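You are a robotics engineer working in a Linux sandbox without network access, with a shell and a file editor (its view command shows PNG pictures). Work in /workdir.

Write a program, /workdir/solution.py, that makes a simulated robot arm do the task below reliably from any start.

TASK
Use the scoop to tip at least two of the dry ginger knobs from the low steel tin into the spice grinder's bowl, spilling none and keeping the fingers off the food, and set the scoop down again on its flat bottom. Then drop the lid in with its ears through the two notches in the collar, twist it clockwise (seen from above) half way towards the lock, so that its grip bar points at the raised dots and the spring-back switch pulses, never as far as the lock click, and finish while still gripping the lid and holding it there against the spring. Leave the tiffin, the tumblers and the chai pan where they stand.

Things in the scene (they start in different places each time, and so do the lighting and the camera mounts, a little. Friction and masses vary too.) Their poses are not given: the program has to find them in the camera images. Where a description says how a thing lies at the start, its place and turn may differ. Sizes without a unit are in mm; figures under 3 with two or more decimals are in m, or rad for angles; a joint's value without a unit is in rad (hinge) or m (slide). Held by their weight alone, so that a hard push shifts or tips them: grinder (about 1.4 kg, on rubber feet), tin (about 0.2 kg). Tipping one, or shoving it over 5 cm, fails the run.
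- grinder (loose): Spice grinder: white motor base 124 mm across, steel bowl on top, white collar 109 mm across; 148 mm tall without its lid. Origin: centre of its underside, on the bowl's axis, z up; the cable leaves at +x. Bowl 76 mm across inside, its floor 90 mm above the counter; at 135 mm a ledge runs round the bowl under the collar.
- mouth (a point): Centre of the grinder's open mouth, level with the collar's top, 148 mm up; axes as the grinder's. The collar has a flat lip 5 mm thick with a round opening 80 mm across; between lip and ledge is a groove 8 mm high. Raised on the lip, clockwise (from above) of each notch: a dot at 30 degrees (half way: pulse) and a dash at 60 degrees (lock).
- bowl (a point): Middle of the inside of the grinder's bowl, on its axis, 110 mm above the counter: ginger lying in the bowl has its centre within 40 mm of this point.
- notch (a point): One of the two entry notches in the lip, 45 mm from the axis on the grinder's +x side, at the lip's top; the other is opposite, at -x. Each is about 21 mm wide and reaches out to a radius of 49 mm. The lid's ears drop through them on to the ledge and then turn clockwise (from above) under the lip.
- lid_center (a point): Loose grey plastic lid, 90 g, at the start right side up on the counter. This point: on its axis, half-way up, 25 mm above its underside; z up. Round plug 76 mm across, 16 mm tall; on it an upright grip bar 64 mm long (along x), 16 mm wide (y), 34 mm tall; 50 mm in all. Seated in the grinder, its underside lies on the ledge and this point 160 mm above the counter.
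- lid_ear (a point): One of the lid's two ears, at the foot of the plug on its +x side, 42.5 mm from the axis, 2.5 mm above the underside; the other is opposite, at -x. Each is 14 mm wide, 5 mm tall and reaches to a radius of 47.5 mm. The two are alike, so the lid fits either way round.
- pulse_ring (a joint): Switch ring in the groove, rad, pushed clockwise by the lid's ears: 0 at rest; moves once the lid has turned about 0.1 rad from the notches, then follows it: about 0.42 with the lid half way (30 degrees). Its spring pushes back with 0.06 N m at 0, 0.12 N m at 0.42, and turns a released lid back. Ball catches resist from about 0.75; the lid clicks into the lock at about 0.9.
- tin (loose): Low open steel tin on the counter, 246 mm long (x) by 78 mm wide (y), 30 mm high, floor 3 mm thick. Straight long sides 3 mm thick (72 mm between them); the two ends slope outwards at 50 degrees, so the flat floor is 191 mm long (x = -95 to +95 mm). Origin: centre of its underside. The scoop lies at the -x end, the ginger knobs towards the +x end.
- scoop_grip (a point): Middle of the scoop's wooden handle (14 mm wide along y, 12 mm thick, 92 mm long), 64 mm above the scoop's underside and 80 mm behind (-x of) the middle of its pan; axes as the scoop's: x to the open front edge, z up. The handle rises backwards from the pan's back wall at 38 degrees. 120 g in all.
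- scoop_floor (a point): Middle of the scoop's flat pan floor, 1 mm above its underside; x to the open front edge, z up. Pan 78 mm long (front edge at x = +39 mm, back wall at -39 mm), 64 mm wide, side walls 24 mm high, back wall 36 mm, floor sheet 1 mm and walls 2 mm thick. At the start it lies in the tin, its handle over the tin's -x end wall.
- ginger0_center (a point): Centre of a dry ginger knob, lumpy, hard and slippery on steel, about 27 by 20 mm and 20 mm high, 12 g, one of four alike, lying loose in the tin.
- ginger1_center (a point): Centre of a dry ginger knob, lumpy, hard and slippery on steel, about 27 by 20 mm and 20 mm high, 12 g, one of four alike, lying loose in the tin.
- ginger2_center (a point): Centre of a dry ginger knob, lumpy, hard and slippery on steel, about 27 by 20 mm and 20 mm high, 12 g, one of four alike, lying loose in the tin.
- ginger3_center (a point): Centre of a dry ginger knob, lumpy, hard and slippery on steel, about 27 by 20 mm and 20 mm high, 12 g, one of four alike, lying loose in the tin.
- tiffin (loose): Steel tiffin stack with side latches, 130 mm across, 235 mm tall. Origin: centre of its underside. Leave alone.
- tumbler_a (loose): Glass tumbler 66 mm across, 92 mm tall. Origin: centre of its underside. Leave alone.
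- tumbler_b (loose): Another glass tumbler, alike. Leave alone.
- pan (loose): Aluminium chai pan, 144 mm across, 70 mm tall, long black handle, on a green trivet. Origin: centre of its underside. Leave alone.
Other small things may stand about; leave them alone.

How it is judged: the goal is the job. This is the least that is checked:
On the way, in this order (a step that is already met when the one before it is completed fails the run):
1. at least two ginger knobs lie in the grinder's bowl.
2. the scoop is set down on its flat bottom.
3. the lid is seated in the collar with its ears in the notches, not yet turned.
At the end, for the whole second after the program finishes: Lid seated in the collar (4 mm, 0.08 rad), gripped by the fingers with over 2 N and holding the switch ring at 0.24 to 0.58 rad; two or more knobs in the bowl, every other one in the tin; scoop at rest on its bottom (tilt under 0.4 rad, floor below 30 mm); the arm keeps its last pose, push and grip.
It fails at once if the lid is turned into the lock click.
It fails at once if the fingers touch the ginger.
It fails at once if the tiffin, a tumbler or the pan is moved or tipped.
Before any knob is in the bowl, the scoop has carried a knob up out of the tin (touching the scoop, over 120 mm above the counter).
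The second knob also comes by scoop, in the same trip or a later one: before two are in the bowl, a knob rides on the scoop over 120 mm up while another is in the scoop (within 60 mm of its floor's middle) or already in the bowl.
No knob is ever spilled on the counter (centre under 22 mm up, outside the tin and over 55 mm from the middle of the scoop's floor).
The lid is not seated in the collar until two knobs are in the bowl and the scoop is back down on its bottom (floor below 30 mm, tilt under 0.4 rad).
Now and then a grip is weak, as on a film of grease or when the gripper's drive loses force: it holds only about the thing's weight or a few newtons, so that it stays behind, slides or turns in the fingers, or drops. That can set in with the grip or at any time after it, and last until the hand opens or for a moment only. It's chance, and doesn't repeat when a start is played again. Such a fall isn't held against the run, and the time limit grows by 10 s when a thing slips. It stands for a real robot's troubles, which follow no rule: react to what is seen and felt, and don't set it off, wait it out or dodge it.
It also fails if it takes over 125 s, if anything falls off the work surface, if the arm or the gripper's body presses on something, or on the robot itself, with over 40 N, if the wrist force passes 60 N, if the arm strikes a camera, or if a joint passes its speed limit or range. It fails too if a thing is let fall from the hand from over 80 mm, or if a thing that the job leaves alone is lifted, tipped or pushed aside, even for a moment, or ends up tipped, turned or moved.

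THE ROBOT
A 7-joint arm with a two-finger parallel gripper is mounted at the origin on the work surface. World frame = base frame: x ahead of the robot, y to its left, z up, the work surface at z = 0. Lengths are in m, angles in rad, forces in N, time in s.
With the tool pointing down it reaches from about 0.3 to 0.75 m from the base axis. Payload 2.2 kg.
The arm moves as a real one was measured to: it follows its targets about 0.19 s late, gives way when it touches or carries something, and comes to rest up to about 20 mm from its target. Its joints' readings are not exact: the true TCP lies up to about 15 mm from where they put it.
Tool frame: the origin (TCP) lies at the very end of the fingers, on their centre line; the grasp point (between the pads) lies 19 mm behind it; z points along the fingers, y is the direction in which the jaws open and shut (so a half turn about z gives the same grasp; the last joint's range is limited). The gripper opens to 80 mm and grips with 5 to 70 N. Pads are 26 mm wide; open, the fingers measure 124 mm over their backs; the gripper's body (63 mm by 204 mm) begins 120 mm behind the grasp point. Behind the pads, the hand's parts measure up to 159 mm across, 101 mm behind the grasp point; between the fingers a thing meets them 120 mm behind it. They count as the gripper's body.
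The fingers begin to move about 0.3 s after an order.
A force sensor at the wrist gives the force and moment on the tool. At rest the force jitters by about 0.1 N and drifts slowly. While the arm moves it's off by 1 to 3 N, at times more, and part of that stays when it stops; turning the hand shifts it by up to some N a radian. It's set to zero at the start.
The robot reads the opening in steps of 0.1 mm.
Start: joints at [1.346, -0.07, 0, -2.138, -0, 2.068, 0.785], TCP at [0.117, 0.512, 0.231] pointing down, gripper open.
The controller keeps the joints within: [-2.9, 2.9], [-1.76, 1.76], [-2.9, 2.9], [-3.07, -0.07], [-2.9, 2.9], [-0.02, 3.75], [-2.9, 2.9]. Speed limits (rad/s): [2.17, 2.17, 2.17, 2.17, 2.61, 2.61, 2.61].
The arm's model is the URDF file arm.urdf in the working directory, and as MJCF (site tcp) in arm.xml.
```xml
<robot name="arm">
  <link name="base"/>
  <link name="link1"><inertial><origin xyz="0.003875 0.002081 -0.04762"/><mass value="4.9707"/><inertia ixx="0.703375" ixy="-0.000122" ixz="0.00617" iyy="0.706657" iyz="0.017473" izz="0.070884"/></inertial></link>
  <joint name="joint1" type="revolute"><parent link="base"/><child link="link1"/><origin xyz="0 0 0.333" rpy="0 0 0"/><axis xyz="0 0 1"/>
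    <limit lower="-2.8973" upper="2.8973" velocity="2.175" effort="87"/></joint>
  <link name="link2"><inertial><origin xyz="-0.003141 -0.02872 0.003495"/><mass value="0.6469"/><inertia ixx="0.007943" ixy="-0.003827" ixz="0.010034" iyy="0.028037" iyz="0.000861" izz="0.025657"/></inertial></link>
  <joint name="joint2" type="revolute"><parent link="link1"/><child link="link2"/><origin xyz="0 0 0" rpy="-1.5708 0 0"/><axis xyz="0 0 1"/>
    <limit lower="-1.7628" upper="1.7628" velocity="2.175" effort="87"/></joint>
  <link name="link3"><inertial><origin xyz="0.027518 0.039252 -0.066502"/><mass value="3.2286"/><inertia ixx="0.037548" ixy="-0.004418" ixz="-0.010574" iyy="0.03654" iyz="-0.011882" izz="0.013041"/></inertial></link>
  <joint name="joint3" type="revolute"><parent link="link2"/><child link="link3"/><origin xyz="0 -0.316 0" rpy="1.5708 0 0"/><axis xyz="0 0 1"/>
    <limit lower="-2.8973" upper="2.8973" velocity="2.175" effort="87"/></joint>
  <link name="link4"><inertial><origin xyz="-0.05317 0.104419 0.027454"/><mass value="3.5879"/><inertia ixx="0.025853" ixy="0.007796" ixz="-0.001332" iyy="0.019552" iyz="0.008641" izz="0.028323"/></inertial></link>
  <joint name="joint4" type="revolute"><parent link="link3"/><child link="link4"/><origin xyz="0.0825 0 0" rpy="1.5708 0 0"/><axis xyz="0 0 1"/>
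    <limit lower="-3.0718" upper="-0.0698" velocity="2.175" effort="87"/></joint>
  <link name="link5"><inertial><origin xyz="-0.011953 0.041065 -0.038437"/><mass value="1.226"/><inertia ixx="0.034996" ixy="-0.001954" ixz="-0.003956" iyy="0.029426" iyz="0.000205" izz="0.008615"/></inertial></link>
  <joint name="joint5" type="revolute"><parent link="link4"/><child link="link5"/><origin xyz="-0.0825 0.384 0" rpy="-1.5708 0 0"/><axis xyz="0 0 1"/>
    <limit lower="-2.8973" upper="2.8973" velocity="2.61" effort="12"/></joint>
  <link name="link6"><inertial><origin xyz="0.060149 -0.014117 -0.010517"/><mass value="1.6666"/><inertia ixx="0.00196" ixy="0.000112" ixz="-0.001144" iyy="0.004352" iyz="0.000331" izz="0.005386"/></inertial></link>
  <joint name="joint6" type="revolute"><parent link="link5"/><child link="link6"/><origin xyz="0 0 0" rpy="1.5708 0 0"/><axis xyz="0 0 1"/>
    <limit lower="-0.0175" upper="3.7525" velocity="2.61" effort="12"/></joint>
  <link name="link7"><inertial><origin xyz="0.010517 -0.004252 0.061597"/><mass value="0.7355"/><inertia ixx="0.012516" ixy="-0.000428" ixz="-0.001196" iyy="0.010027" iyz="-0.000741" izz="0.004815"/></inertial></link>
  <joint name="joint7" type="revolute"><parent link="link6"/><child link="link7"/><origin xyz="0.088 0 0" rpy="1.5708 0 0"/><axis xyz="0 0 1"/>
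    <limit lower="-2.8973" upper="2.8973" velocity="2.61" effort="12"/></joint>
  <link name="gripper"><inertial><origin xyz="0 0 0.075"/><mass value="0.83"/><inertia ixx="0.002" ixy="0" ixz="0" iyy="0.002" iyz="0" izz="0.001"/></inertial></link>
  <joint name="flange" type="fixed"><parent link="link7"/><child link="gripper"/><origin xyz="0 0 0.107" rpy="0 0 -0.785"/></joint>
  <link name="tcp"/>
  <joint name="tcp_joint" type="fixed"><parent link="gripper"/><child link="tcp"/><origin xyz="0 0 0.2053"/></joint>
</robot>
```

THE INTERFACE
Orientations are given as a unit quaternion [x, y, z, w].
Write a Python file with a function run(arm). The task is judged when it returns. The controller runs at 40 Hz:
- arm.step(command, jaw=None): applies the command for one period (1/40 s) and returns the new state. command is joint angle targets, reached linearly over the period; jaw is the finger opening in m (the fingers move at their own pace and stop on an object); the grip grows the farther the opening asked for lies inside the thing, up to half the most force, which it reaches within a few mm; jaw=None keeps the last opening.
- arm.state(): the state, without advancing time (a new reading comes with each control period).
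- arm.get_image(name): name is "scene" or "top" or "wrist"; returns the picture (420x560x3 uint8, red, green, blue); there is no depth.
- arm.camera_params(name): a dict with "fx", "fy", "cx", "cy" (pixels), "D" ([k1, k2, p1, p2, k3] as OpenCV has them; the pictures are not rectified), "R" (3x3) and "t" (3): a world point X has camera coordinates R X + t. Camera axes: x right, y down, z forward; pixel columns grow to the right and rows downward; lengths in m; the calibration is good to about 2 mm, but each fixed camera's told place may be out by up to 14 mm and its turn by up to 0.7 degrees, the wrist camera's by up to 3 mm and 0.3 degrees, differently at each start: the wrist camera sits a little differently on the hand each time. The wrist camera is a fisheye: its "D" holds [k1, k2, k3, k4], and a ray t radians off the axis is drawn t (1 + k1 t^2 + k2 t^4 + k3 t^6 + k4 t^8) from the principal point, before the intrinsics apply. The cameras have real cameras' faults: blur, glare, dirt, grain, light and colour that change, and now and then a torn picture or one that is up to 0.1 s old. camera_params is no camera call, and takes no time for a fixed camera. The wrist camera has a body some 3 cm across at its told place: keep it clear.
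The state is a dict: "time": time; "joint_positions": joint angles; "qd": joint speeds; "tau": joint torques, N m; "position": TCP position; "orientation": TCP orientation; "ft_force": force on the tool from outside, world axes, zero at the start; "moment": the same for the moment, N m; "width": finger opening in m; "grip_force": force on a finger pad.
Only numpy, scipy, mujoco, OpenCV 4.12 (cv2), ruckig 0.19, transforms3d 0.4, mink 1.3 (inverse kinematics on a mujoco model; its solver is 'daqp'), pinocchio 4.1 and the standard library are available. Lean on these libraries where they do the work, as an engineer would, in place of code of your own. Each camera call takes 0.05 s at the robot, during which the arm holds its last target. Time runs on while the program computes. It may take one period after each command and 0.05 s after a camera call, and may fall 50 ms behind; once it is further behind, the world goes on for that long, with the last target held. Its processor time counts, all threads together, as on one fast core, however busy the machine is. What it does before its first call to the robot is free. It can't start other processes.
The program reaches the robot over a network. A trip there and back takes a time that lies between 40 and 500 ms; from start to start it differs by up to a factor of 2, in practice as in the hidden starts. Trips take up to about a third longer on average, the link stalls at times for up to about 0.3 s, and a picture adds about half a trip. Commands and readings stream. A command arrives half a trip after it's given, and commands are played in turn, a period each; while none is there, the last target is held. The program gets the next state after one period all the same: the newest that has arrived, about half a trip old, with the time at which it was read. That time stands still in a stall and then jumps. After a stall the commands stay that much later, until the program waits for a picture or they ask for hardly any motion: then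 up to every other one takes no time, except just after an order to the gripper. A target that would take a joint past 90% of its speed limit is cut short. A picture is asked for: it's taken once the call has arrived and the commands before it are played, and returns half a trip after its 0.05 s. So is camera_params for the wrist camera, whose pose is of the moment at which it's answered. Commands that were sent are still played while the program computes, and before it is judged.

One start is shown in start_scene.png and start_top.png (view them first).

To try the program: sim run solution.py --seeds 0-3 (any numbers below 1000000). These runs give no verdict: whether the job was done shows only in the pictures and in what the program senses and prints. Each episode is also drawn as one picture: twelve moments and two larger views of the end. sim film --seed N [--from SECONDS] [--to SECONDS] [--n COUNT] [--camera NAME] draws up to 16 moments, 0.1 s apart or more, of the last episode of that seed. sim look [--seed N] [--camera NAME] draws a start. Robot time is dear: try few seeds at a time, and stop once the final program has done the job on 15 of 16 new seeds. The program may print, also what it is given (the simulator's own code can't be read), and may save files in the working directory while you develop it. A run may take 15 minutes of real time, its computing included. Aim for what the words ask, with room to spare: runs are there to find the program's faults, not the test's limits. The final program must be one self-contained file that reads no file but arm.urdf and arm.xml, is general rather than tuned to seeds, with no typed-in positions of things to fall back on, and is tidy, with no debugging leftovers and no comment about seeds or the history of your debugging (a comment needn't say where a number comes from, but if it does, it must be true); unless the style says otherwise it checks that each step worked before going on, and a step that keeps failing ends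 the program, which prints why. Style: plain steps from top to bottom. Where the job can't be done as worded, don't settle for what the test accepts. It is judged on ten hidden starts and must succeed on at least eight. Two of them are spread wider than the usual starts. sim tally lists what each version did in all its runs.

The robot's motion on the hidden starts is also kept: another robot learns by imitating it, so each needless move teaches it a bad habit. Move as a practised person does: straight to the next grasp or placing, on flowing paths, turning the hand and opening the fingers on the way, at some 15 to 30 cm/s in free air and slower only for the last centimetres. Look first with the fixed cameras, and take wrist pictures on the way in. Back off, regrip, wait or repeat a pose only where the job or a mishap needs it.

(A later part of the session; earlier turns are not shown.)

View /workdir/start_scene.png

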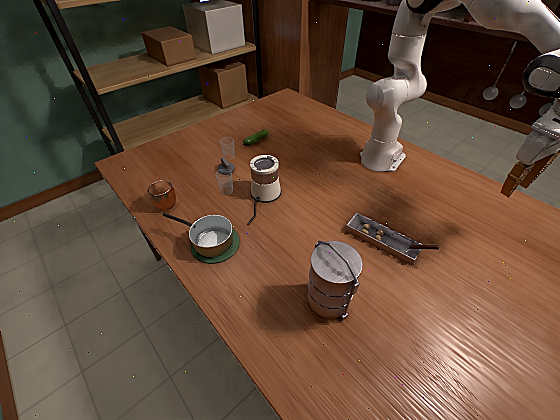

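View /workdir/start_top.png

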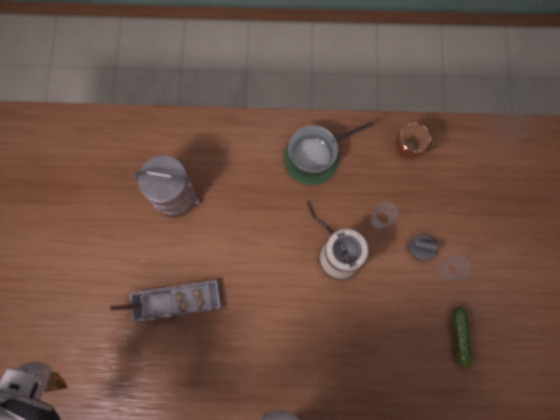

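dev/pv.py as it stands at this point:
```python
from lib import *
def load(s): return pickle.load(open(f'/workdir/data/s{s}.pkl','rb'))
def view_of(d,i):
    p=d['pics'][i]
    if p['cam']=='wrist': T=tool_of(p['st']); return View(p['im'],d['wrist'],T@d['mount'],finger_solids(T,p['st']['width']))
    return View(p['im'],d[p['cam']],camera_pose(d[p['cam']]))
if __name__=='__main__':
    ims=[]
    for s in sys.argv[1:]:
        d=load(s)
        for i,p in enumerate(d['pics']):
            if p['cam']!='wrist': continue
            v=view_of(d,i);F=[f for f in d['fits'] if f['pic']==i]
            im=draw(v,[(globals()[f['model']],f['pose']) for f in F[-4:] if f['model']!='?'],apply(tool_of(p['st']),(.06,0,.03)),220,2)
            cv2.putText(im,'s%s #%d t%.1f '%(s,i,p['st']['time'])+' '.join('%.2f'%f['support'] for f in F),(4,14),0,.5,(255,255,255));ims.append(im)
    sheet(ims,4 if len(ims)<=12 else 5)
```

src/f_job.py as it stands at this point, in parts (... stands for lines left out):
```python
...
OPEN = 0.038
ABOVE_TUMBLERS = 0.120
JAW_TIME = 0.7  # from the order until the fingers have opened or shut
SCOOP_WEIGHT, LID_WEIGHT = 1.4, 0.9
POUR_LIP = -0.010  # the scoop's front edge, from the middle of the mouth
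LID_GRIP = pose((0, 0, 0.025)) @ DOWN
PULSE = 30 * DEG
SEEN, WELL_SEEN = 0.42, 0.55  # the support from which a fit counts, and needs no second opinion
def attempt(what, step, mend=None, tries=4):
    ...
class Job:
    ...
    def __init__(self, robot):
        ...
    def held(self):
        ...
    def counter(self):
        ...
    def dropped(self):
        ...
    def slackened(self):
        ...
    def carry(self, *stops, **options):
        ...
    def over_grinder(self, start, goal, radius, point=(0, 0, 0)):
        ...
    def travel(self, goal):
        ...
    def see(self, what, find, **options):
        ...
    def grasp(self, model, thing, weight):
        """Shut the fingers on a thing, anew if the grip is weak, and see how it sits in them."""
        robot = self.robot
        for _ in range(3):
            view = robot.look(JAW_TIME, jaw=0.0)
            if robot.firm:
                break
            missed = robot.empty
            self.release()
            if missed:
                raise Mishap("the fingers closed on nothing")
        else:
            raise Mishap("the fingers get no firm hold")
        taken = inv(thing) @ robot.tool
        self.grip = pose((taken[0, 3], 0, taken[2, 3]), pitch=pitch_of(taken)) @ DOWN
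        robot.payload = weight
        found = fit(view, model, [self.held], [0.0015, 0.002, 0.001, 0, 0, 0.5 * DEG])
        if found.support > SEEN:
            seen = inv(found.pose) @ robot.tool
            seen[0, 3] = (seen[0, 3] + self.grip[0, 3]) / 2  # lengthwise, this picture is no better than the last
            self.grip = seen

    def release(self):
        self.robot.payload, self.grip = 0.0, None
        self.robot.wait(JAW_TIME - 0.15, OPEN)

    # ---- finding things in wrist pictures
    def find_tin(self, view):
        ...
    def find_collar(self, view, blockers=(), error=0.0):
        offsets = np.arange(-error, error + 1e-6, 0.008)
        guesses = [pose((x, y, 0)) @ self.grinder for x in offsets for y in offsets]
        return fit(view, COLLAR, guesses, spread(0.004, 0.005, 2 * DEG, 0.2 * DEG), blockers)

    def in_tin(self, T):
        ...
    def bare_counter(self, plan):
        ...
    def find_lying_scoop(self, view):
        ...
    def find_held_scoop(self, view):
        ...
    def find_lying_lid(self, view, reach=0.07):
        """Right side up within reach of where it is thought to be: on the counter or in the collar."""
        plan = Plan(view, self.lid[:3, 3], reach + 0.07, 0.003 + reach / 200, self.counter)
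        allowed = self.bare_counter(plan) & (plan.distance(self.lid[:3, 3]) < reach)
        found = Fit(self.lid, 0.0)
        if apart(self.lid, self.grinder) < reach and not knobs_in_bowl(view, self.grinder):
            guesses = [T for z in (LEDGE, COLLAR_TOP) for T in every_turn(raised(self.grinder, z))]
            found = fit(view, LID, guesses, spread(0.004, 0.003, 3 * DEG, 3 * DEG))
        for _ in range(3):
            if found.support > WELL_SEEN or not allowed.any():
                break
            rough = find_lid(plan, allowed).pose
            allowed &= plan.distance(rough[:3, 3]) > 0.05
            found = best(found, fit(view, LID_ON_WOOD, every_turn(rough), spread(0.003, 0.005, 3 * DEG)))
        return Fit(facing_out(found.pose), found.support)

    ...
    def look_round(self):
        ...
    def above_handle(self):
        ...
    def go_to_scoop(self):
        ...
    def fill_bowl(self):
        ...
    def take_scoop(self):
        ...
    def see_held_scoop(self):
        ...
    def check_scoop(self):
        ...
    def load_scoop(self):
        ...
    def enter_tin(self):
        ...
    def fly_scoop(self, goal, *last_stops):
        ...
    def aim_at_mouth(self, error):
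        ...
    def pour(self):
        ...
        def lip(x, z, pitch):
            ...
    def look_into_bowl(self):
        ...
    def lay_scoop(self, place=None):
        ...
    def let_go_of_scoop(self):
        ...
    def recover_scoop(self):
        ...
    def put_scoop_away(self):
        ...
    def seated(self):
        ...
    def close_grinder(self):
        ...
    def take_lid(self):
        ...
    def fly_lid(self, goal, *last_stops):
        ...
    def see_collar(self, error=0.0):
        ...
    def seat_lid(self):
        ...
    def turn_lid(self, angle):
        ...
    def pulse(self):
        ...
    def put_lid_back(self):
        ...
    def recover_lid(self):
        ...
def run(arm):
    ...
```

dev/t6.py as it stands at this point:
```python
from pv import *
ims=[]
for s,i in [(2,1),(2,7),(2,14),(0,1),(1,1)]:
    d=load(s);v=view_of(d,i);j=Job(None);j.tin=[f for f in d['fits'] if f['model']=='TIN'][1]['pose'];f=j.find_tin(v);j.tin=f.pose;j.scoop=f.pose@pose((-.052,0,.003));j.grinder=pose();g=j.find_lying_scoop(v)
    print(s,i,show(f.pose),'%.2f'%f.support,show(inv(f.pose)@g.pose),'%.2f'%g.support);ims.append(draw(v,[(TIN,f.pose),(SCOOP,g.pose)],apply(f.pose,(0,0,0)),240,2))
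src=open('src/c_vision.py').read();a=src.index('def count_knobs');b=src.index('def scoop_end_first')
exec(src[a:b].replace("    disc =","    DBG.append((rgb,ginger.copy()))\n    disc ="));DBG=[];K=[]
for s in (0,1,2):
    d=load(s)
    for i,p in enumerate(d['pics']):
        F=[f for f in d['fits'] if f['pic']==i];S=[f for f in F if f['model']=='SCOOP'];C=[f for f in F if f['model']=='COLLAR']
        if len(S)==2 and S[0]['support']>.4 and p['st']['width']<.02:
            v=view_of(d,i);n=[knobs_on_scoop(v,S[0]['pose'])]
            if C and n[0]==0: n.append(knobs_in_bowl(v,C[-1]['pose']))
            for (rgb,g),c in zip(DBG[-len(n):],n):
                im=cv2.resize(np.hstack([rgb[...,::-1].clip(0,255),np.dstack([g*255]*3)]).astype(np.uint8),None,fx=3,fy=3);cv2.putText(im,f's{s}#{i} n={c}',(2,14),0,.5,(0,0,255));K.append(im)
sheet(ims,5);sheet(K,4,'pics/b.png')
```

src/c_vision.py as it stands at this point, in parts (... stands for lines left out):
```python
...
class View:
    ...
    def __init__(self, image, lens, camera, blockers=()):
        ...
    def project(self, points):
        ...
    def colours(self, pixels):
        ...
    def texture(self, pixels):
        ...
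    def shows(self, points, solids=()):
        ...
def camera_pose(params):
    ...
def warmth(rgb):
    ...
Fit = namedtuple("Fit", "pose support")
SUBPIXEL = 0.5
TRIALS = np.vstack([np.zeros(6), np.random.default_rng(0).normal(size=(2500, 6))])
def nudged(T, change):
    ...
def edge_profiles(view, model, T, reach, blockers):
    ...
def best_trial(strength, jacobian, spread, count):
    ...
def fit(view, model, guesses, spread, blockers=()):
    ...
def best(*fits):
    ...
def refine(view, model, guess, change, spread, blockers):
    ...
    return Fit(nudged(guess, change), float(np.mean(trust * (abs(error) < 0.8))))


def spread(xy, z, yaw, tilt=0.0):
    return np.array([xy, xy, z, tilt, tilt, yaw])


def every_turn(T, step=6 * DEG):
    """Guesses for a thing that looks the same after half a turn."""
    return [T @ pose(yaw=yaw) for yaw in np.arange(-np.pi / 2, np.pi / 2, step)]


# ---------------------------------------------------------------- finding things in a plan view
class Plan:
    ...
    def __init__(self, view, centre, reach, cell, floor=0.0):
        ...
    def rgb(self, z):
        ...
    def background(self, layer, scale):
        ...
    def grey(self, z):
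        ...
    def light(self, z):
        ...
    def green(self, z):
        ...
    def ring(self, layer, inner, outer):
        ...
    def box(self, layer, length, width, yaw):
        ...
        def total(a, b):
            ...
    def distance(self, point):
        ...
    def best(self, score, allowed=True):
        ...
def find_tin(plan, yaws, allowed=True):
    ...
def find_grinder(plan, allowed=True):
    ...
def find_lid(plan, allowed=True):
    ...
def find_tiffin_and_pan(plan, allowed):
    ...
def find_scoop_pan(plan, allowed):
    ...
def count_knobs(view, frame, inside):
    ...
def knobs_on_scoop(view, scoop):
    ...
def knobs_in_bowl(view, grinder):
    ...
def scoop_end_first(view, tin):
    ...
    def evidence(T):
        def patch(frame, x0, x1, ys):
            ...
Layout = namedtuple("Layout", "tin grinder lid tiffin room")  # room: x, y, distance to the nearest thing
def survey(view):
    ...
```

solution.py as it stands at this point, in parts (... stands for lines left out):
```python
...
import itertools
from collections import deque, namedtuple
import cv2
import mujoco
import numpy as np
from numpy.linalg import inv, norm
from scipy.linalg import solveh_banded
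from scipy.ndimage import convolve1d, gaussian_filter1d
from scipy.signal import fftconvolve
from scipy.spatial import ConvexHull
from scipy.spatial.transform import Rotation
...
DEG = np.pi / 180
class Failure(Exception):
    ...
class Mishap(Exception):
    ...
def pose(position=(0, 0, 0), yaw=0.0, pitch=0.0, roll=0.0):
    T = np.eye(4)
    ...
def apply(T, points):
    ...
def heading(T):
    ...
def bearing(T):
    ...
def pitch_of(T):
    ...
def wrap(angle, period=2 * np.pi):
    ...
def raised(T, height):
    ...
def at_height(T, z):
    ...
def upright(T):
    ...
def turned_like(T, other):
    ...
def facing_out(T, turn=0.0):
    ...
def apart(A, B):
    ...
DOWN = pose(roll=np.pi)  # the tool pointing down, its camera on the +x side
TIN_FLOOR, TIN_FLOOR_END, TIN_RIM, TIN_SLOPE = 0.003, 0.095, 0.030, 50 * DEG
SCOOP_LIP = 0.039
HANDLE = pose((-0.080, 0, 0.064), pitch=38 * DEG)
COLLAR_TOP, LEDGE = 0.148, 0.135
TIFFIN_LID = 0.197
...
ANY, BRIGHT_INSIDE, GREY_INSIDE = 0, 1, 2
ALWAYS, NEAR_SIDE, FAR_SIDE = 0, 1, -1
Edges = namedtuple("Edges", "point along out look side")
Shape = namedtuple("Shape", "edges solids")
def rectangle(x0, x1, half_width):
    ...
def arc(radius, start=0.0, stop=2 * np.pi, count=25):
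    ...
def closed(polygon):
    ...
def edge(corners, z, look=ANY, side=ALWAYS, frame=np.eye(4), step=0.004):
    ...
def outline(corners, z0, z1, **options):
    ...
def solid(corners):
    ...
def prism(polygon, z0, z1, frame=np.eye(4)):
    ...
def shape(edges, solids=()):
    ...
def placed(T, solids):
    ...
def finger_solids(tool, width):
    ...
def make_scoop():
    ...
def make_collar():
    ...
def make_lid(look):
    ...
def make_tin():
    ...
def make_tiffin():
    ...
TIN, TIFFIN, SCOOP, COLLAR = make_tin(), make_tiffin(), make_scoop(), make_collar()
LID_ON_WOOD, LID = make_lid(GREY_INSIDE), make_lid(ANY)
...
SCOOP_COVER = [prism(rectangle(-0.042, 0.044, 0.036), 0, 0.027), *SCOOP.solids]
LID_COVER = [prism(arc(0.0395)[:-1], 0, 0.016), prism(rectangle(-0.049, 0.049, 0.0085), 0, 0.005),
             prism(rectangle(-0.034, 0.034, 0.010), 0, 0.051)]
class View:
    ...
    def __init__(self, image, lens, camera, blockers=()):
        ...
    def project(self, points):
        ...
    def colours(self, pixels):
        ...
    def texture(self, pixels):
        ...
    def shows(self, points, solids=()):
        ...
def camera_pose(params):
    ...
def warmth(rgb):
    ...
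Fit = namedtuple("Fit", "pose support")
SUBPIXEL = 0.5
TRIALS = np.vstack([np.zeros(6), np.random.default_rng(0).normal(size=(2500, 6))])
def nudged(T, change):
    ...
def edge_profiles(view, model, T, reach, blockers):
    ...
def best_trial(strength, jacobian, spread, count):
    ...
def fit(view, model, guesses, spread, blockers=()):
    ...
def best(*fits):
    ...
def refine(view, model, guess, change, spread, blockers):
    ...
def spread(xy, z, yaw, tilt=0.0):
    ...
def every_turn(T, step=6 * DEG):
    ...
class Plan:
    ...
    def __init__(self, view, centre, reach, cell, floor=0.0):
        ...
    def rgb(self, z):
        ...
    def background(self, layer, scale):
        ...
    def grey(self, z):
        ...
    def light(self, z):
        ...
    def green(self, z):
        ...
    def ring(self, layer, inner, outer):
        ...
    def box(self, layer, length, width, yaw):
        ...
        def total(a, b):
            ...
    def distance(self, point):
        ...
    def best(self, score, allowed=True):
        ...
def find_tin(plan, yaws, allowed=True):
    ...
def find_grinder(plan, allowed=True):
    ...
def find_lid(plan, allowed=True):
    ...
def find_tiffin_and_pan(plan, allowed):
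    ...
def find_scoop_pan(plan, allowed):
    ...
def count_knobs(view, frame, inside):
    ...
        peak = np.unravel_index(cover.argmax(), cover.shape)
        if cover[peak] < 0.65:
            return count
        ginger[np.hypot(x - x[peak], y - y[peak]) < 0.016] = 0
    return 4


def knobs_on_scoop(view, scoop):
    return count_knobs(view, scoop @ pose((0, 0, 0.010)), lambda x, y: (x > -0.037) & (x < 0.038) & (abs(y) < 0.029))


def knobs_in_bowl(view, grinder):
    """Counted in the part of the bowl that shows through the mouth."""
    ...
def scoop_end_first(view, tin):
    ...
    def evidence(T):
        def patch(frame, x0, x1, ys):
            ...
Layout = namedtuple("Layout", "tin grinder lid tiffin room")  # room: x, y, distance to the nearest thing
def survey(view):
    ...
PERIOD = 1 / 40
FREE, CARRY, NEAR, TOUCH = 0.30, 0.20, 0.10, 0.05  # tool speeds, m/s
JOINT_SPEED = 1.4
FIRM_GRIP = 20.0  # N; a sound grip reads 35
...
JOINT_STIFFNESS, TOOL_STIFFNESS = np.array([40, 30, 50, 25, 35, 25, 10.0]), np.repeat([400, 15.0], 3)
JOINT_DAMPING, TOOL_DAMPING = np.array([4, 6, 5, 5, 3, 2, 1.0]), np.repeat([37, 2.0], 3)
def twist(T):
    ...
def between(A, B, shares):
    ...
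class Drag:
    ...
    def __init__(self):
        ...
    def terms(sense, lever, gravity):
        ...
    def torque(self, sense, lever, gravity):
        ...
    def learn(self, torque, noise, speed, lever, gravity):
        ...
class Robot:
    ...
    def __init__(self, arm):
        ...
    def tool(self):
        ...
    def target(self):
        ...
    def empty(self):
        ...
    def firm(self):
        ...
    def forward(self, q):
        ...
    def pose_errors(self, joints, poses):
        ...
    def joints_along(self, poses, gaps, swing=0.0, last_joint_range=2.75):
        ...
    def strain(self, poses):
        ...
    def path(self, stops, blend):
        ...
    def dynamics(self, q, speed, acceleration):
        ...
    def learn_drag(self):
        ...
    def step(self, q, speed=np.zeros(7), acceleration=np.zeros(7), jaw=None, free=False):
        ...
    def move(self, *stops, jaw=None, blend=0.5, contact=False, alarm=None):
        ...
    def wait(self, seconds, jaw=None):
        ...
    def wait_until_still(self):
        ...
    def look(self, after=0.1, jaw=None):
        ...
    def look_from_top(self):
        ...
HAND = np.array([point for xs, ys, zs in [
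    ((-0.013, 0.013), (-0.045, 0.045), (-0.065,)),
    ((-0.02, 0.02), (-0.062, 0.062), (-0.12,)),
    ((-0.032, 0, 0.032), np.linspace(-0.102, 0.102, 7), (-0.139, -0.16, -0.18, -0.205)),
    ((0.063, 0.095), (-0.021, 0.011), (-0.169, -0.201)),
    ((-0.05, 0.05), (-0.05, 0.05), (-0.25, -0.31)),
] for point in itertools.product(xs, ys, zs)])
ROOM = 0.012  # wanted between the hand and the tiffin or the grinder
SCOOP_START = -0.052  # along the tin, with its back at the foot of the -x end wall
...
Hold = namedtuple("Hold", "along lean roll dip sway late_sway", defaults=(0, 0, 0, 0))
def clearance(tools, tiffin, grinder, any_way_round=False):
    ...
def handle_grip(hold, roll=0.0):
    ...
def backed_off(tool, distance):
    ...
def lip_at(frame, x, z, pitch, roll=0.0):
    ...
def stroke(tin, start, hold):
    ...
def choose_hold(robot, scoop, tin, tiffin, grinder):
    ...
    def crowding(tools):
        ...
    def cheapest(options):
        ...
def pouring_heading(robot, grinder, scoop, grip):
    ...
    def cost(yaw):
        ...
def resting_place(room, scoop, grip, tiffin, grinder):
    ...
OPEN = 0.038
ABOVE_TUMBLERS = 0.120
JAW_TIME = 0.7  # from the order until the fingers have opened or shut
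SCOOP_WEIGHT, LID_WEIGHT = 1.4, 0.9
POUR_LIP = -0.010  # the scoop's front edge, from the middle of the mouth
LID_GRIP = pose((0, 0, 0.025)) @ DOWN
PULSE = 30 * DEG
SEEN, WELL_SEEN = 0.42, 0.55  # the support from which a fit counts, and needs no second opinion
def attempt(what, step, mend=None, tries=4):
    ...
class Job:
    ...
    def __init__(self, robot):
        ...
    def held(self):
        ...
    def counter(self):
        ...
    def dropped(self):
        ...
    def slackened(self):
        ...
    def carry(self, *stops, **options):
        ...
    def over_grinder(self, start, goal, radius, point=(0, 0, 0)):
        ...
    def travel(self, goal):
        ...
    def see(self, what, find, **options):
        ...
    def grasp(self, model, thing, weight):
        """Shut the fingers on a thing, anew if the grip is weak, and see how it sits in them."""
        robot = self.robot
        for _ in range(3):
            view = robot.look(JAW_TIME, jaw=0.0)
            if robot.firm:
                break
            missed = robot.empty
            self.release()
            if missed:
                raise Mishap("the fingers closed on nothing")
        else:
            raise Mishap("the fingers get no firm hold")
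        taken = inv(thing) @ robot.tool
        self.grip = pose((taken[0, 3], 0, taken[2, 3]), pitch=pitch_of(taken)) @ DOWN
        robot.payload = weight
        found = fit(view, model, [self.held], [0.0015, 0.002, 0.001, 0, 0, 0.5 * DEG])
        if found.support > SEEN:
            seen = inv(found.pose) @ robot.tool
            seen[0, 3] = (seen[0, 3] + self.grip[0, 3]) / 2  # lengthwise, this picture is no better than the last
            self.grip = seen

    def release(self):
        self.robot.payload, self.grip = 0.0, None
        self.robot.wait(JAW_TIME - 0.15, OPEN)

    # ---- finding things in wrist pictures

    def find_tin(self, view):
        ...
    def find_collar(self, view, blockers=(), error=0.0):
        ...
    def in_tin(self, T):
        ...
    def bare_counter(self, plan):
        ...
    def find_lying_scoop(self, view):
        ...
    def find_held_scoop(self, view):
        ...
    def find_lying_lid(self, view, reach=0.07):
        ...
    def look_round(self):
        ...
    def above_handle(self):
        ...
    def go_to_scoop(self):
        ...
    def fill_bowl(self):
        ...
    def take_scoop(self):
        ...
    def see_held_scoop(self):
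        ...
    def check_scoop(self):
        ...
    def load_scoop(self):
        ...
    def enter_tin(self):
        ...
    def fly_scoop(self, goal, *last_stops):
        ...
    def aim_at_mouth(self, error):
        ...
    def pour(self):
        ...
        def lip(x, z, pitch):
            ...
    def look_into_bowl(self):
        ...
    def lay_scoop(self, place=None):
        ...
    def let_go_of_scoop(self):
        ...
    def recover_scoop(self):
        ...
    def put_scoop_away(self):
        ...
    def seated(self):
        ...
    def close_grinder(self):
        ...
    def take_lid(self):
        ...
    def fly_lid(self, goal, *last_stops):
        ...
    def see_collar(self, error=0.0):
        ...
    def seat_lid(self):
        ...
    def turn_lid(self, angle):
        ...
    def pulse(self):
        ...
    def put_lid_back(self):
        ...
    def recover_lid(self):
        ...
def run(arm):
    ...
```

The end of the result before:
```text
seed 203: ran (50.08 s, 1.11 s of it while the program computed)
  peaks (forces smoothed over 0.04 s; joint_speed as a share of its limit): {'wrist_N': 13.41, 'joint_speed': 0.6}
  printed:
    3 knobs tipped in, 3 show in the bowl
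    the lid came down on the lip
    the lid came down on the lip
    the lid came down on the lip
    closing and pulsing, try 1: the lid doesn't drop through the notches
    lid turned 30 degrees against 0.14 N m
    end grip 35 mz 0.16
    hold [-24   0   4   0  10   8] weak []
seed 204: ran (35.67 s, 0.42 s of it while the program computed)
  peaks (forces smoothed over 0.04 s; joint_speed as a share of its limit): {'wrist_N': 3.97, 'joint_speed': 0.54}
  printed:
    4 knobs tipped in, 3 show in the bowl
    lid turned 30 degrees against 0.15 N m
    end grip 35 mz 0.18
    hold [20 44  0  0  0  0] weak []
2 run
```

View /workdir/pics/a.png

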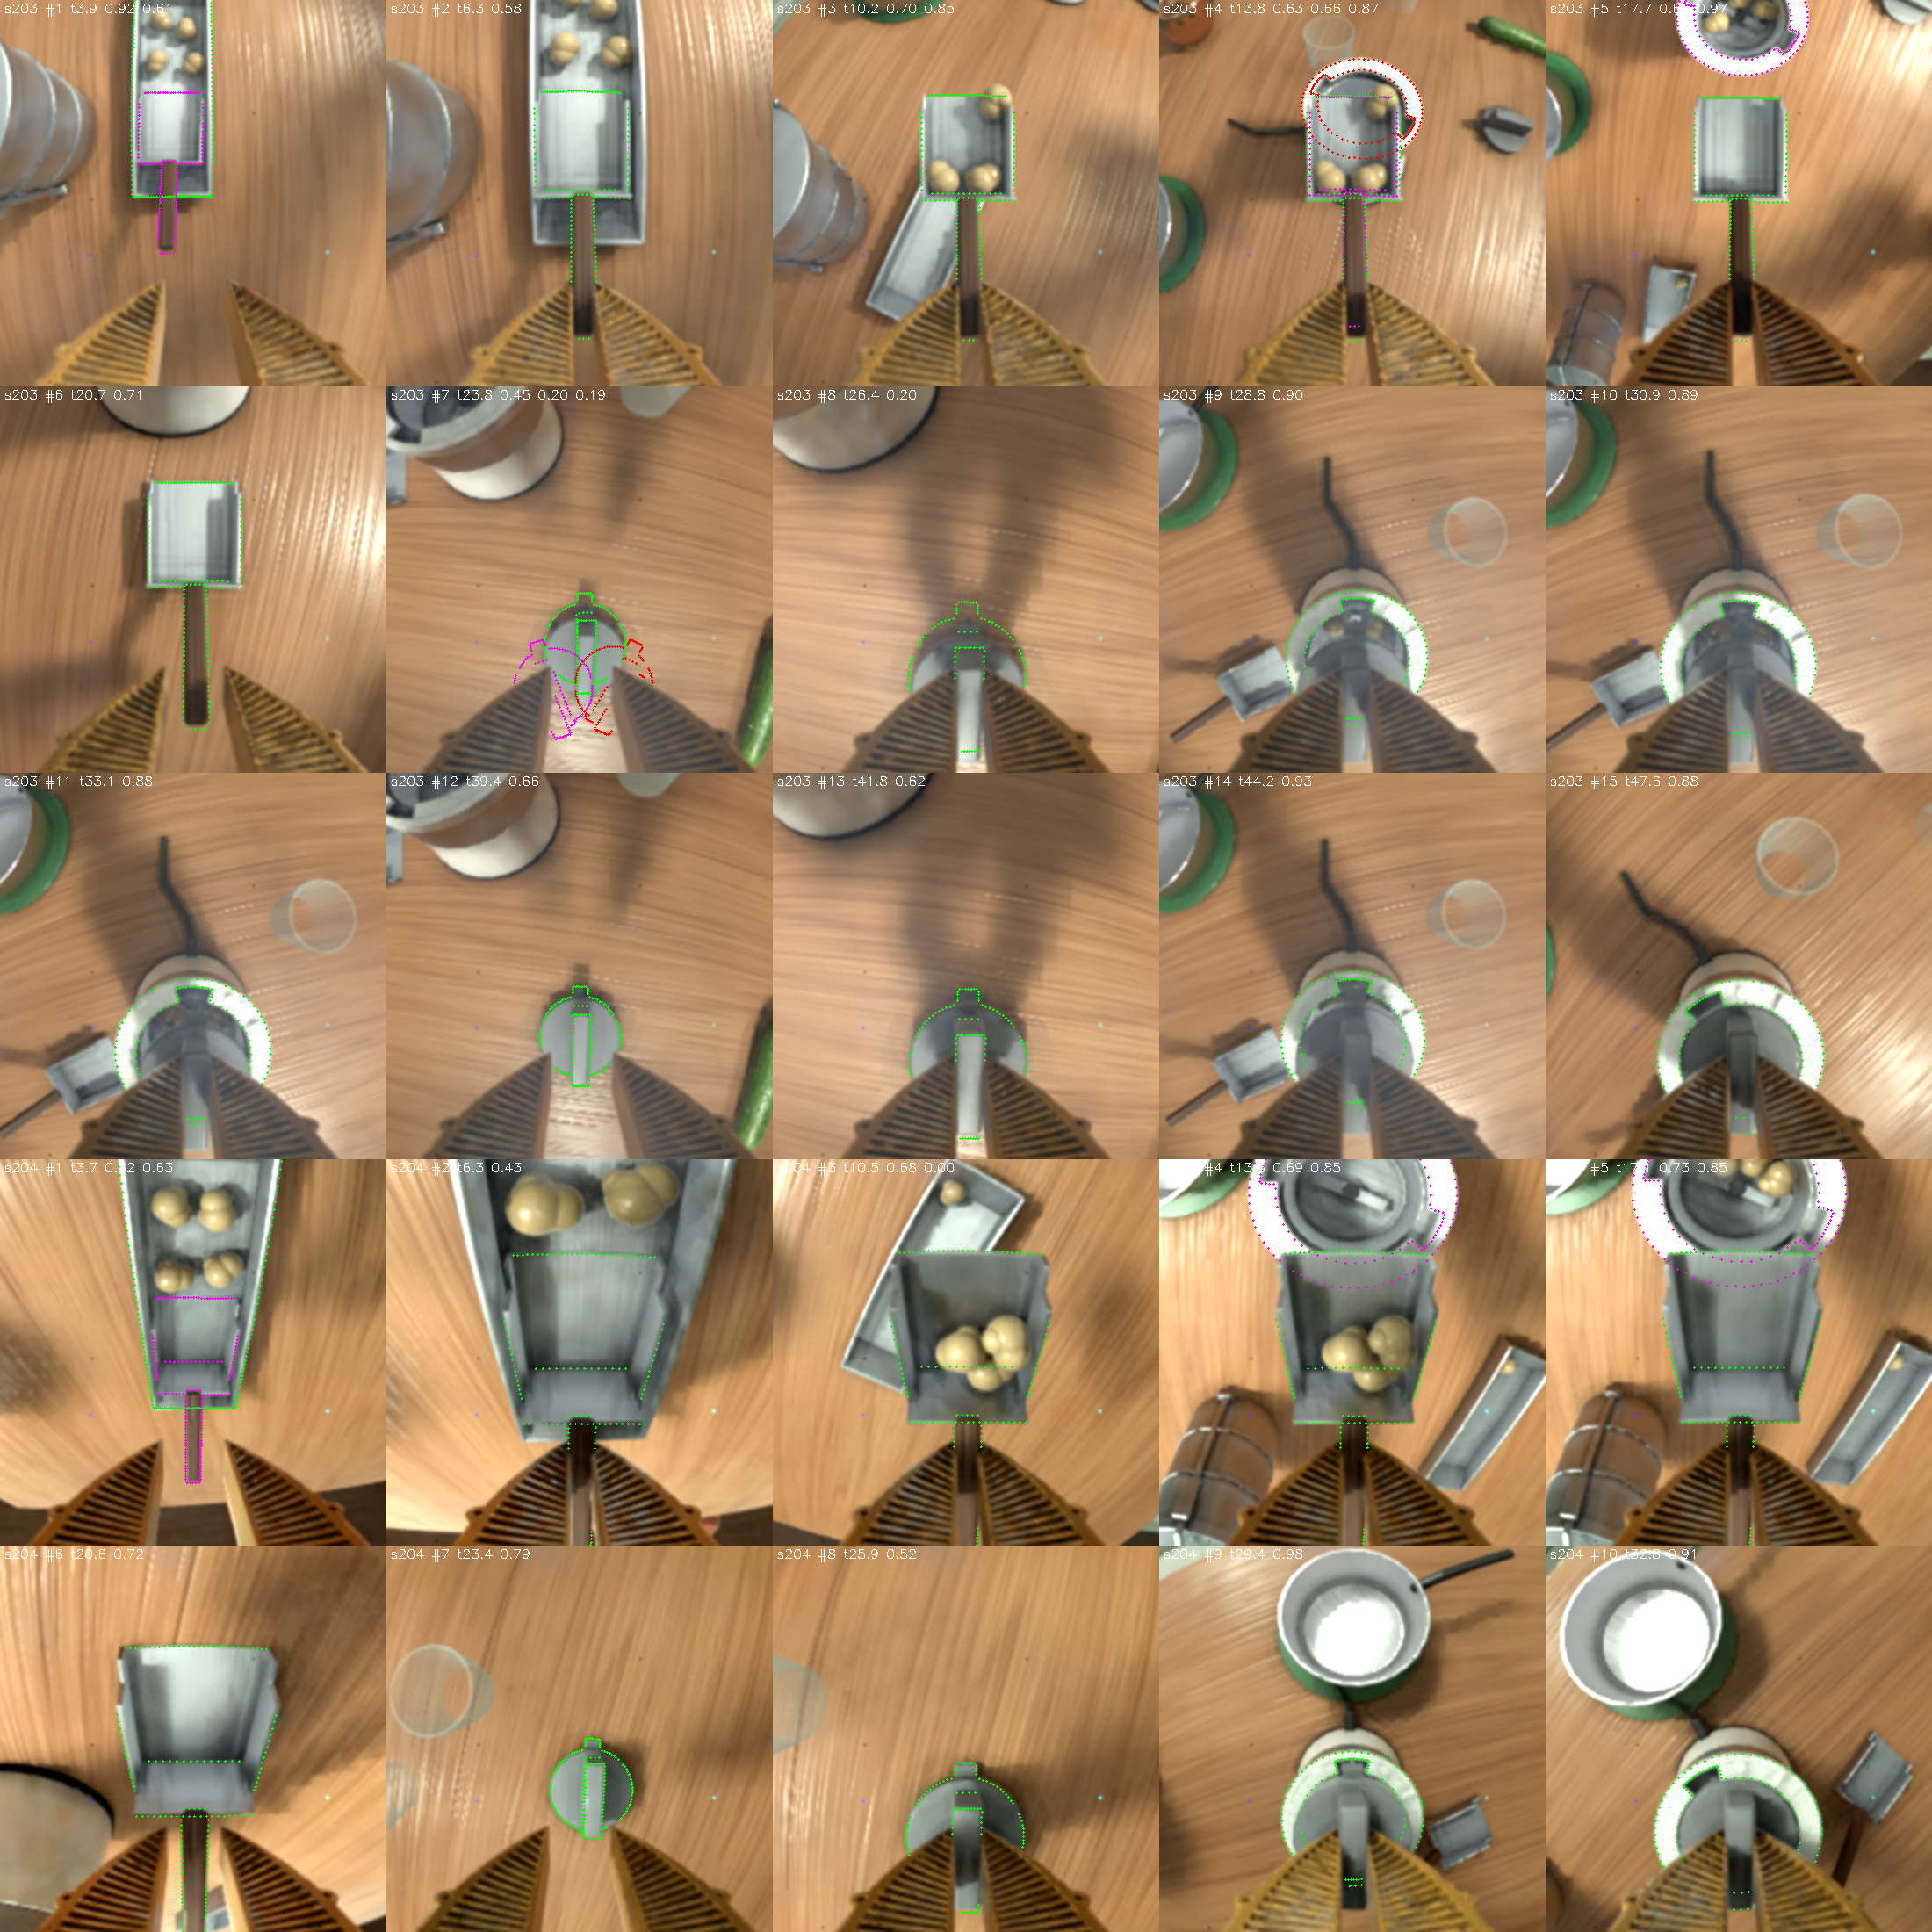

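```bash
cd /workdir && python - <<'E'
def sub(f,a,b):
    s=open(f).read(); assert s.count(a)==1,(f,a); open(f,'w').write(s.replace(a,b))
f='src/f_job.py'
sub(f,'''            found = best(found, fit(view, LID_ON_WOOD, every_turn(rough), spread(0.003, 0.005, 3 * DEG)))
''','''            first = fit(view, LID_ON_WOOD, every_turn(rough), spread(0.003, 0.005, 3 * DEG))
            beside = fit(view, LID_ON_WOOD, round_about(at_height(first.pose, self.counter), 0.016),
                         spread(0.003, 0.005, 3 * DEG))  # its shadow can pass for a part of it
            found = best(found, first, beside)
''')
sub(f,'''        offsets = np.arange(-error, error + 1e-6, 0.008)
        guesses = [pose((x, y, 0)) @ self.grinder for x in offsets for y in offsets]
        return fit(view, COLLAR, guesses, spread(0.004, 0.005, 2 * DEG, 0.2 * DEG), blockers)
''','''        return fit(view, COLLAR, round_about(self.grinder, error), spread(0.004, 0.005, 2 * DEG, 0.2 * DEG), blockers)
''')
sub('src/c_vision.py','''def every_turn(''','''def round_about(T, reach):
    """Guesses on a level grid about a pose."""
    offsets = np.arange(-reach, reach + 1e-6, 0.008)
    return [pose((x, y, 0)) @ T for x in offsets for y in offsets]


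def every_turn(''')
sub(f,'''            self.grip = seen
''','''            self.grip = seen
            return
        found = fit(view, model, [self.held @ pose((x, 0, 0)) for x in np.arange(-0.016, 0.017, 0.004)],
                    [0.002, 0.002, 0.002, 0, 0, 0.5 * DEG])
        if found.support > SEEN:
            self.grip = inv(found.pose) @ robot.tool
''')
sub(f,"max(showing, tipped_in)","max(showing, tipped_in - 1)")
sub(f,'''        """Count the knobs in the last picture. They can hide one another, so if any show, those seen
        to leave the scoop count too. The picture also shows both notches, so make sure of them."""''','''        """Count the knobs in the last picture. They can hide one another, so if any show, those seen to leave
        the scoop count too, less one for doubt. The picture also shows both notches, so make sure of them."""''')
E
cat > dev/t11.py <<'E'
from pv import *
class R: pass
for s in (203,204,102,31,33,9,3,4,5,7,11,25,26,39,41,50,51,52,53,54,12,13,37):
    d=load(s)
    for i,p in enumerate(d['pics']):
        if 'take_lid' in p['where'] and 'see' in p['where'] and p['job']['lid'][2,3]<.1:
            j=Job(None);vars(j).update(p['job']);v=view_of(d,i);t=time.process_time();f=j.find_lying_lid(v);t=time.process_time()-t
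            old=max((x for x in d['fits'] if x['pic']==i),key=lambda x:x['support'])
            g=[k for k in range(i+1,len(d['pics'])) if any(x['pic']==k for x in d['fits'])][0];G=[x for x in d['fits'] if x['pic']==g][0];vg=view_of(d,g)
            w=fit(vg,LID_ON_WOOD,[G['guess'][0]@pose((x,0,0)) for x in np.arange(-.016,.017,.004)],[.002,.002,.002,0,0,.5*DEG])
            print(s,i,'old %.2f new %.2f moved'%(old['support'],f.support),(inv(old['pose'])@f.pose)[:3,3]*1e3,'%.2fs'%t,'| grasp %.2f wide %.2f'%(G['support'],w.support),(inv(G['guess'][0])@G['pose'])[:3,3]*1e3,(inv(G['guess'][0])@w.pose)[:3,3]*1e3)
print()
for s in (203,204,102,31,9,3,4,5,7,11,25,26,39,41,50,51,52,53,54):
    d=load(s);P=[i for i,p in enumerate(d['pics']) if 'pour' in p['where']];o=[]
    for i in P[:2]:
        S=[f for f in d['fits'] if f['pic']==i and f['model']=='SCOOP'][0]['pose'];v=view_of(d,i)
        o.append(max([t for t in np.arange(0,.5,.02) if count_knobs(v,S@pose((0,0,.01)),lambda x,y:(x>-.037)&(x<.034)&(abs(y)<.029),t)],default=0))
    print(s,'%.2f/%.2f'%tuple(o),end='  ')
E
python dev/t11.py
```

```text
203 7 old 0.45 new 0.68 moved [-13.6  -0.1  -5.2] 0.33s | grasp 0.20 wide 0.48 [-0.3 -0.   0. ] [-12.8  -0.5  -0.4]
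203 12 old 0.66 new 0.67 moved [-1.6 -0.5 -3.4] 0.23s | grasp 0.62 wide 0.63 [-1.1 -0.6 -0. ] [-1.2 -0.6 -0.2]
204 7 old 0.79 new 0.79 moved [0. 0. 0.] 0.25s | grasp 0.52 wide 0.58 [-1.9  1.3  0.4] [-2.7  1.6 -1.4]
102 7 old 0.76 new 0.76 moved [-0.2 -0.1 -0.5] 0.32s | grasp 0.73 wide 0.78 [-0.5  0.2  0.2] [-0.6  0.2  0.7]
31 7 old 0.71 new 0.72 moved [ 0.1 -0.  -0.3] 0.45s | grasp 0.47 wide 0.54 [-0.7 -2.1  0.1] [-0.9 -2.2 -0.8]
33 9 old 0.63 new 0.68 moved [-0.9 -0.6 -1.4] 0.36s | grasp 0.62 wide 0.63 [-1.8 -0.3  0.6] [-1.5 -0.3  2.1]
9 7 old 0.68 new 0.68 moved [-0.  0.  0.] 0.35s | grasp 0.53 wide 0.67 [ 0.9 -1.2 -0.2] [ 1.  -1.1 -1.6]
3 7 old 0.83 new 0.84 moved [-0.5 -0.  -1.2] 0.34s | grasp 0.71 wide 0.74 [0.4 0.1 0. ] [ 0.6 -0.   0.5]
4 7 old 0.68 new 0.71 moved [-0.5 -0.1 -1.3] 0.38s | grasp 0.58 wide 0.64 [-1.9  0.   0.6] [-1.7 -0.   1.6]
5 7 old 0.71 new 0.71 moved [-0.  0. -0.] 0.47s | grasp 0.61 wide 0.61 [-1.  -0.6  0.4] [-2.  -0.9 -0.5]
7 7 old 0.81 new 0.81 moved [-0. -0.  0.] 0.41s | grasp 0.75 wide 0.81 [0.4 0.9 0.8] [0.9 0.7 2. ]
11 7 old 0.60 new 0.66 moved [-1.2 -0.4 -1.8] 0.44s | grasp 0.55 wide 0.56 [-1.2 -1.2  0.2] [-1.2 -1.2  0.4]
25 7 old 0.79 new 0.80 moved [-0.2 -0.1 -0.5] 0.49s | grasp 0.71 wide 0.79 [-1.3  2.2  0.1] [-1.8  2.2 -1.2]
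26 7 old 0.55 new 0.57 moved [-0.2  0.1 -0.9] 0.44s | grasp 0.51 wide 0.49 [-0.9  0.4  0.2] [-1.5  0.3  0. ]
39 7 old 0.79 new 0.80 moved [0.  0.1 0. ] 0.46s | grasp 0.73 wide 0.73 [-0.8 -1.3 -0.1] [-1.  -1.3 -0.7]
41 7 old 0.67 new 0.76 moved [-0.3 -0.2 -0.8] 0.45s | grasp 0.77 wide 0.77 [ 0.2 -0.1 -0.1] [ 0.2 -0.1 -0.1]
50 12 old 0.71 new 0.71 moved [0. 0. 0.] 0.46s | grasp 0.50 wide 0.49 [-0.8 -1.5  0.3] [ 0.1 -1.2  1.6]
51 11 old 0.63 new 0.81 moved [-4.  -0.2 -7.1] 0.39s | grasp 0.50 wide 0.53 [-1.3  1.1 -0.5] [-2.2  1.  -1.5]
52 9 old 0.78 new 0.82 moved [-0.6 -0.3 -1.2] 0.23s | grasp 0.64 wide 0.65 [0.7 0.  0.3] [0.8 0.1 0.7]
53 11 old 0.81 new 0.81 moved [0. 0. 0.] 0.25s | grasp 0.69 wide 0.70 [-1.4  0.6  0.6] [-1.5  0.6  0.7]
53 16 old 0.80 new 0.80 moved [-0.  0. -0.] 0.25s | grasp 0.65 wide 0.70 [-0.6  0.6  0.4] [-0.9  0.6  0.1]
54 7 old 0.75 new 0.75 moved [0. 0. 0.] 0.24s | grasp 0.59 wide 0.58 [-0.5  1.3  0.5] [-0.1  1.3  1.6]
12 7 old 0.71 new 0.74 moved [0.8 0.4 1.5] 0.24s | grasp 0.62 wide 0.75 [-0.4  0.2  0.4] [-0.5  0.1  0.2]
13 7 old 0.67 new 0.75 moved [-1.1 -0.6 -1. ] 0.25s | grasp 0.52 wide 0.53 [-0.9 -1.7  0.4] [-2.5 -2.1  0.6]
37 7 old 0.78 new 0.79 moved [-0.6 -0.2  1.9] 0.26s | grasp 0.52 wide 0.61 [-2.   1.   0.2] [-1.8  0.9  1.1]

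203 0.34/0.00  204 0.38/0.06  102 0.32/0.02  31 0.28/0.02  9 0.26/0.04  3 0.32/0.04  4 0.38/0.04  5 0.34/0.00  7 0.32/0.02  11 0.26/0.02  25 0.32/0.02  26 0.28/0.02  39 0.30/0.02  41 0.30/0.02  50 0.24/0.04  51 0.26/0.06  52 0.32/0.04  53 0.32/0.02  54 0.32/0.00
```

```bash
cd /workdir && python - <<'E'
def sub(f,a,b):
    s=open(f).read(); assert s.count(a)==1,(f,a); open(f,'w').write(s.replace(a,b))
f='src/c_vision.py'
sub(f,"def knobs_on_scoop(view, scoop):","def knobs_on_scoop(view, scoop, lip_margin=0.003):")
sub(f,"front = 0.036 + 0.010 * (eye[0] - 0.036) / eye[2]","front = SCOOP_LIP - lip_margin + 0.010 * (eye[0] - SCOOP_LIP) / eye[2]")
sub(f,"least_yellow=0.12","least_yellow=0.15")
f='src/f_job.py'
sub(f,"left = knobs_on_scoop(self.view, self.held)","left = knobs_on_scoop(self.view, self.held, lip_margin=0.012)")
s=open(f).read();i=s.index("        taken = inv(thing)");j=s.index("    def release")
s=s[:i]+'''        taken = inv(thing) @ robot.tool
        self.grip = pose((taken[0, 3], 0, taken[2, 3]), pitch=pitch_of(taken)) @ DOWN
        robot.payload = weight
        found = fit(view, model, [self.held], [0.0015, 0.002, 0.001, 0, 0, 0.5 * DEG])
        if found.support > SEEN:
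            ahead = (inv(self.held) @ found.pose)[0, 3]  # lengthwise, this picture is no better than the last
            self.grip = inv(found.pose @ pose((-ahead / 2, 0, 0))) @ robot.tool
        else:
            shifted = [self.held @ pose((x, 0, 0)) for x in np.arange(-0.016, 0.017, 0.004)]
            found = fit(view, model, shifted, [0.002, 0.002, 0.002, 0, 0, 0.5 * DEG])
            if found.support > SEEN:
                self.grip = inv(found.pose) @ robot.tool

'''+s[j:]
open(f,'w').write(s)
E
sed -i 's/^def knobs_on_scoop(\*a): .*/def knobs_on_scoop(*a, **k): return 0 if _once("none_seen") else _kos(*a, **k)/' dev/faults.py
cat src/*.py > solution.py; awk 'length>120' solution.py; sim run solution.py --seeds 300-305 | grep -v drawn
```

```text
seed 300: ran (30.92 s, 0.73 s of it while the program computed)
  peaks (forces smoothed over 0.04 s; joint_speed as a share of its limit): {'wrist_N': 4.4, 'joint_speed': 0.54}
  printed:
    3 knobs tipped in, 3 show in the bowl
    lid turned 30 degrees against 0.13 N m
seed 301: ran (34.93 s, 0.56 s of it while the program computed)
  peaks (forces smoothed over 0.04 s; joint_speed as a share of its limit): {'wrist_N': 3.68, 'joint_speed': 0.53}
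  printed:
    4 knobs tipped in, 4 show in the bowl
    lid turned 29 degrees against 0.13 N m
seed 302: ran (37.63 s, 0.92 s of it while the program computed)
  peaks (forces smoothed over 0.04 s; joint_speed as a share of its limit): {'wrist_N': 10.22, 'joint_speed': 0.48}
  printed:
    4 knobs tipped in, 4 show in the bowl
    the lid came down on the lip
    the lid came down on the lip
    lid turned 30 degrees against 0.13 N m
seed 303: ran (44.22 s, 1.07 s of it while the program computed)
  peaks (forces smoothed over 0.04 s; joint_speed as a share of its limit): {'wrist_N': 4.03, 'joint_speed': 0.54}
  printed:
    1 knobs tipped in, 1 show in the bowl
    4 knobs tipped in, 4 show in the bowl
    lid turned 30 degrees against 0.15 N m
seed 304: ran (33.7 s, 0.65 s of it while the program computed)
  peaks (forces smoothed over 0.04 s; joint_speed as a share of its limit): {'wrist_N': 4.75, 'joint_speed': 0.54}
  printed:
    4 knobs tipped in, 3 show in the bowl
    lid turned 31 degrees against 0.21 N m
seed 305: ran (40.99 s, 0.72 s of it while the program computed)
  peaks (forces smoothed over 0.04 s; joint_speed as a share of its limit): {'wrist_N': 5.1, 'joint_speed': 0.53}
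  printed:
    filling the bowl, try 1: the grip went weak
    4 knobs tipped in, 4 show in the bowl
    lid turned 29 degrees against 0.12 N m
6 run
```

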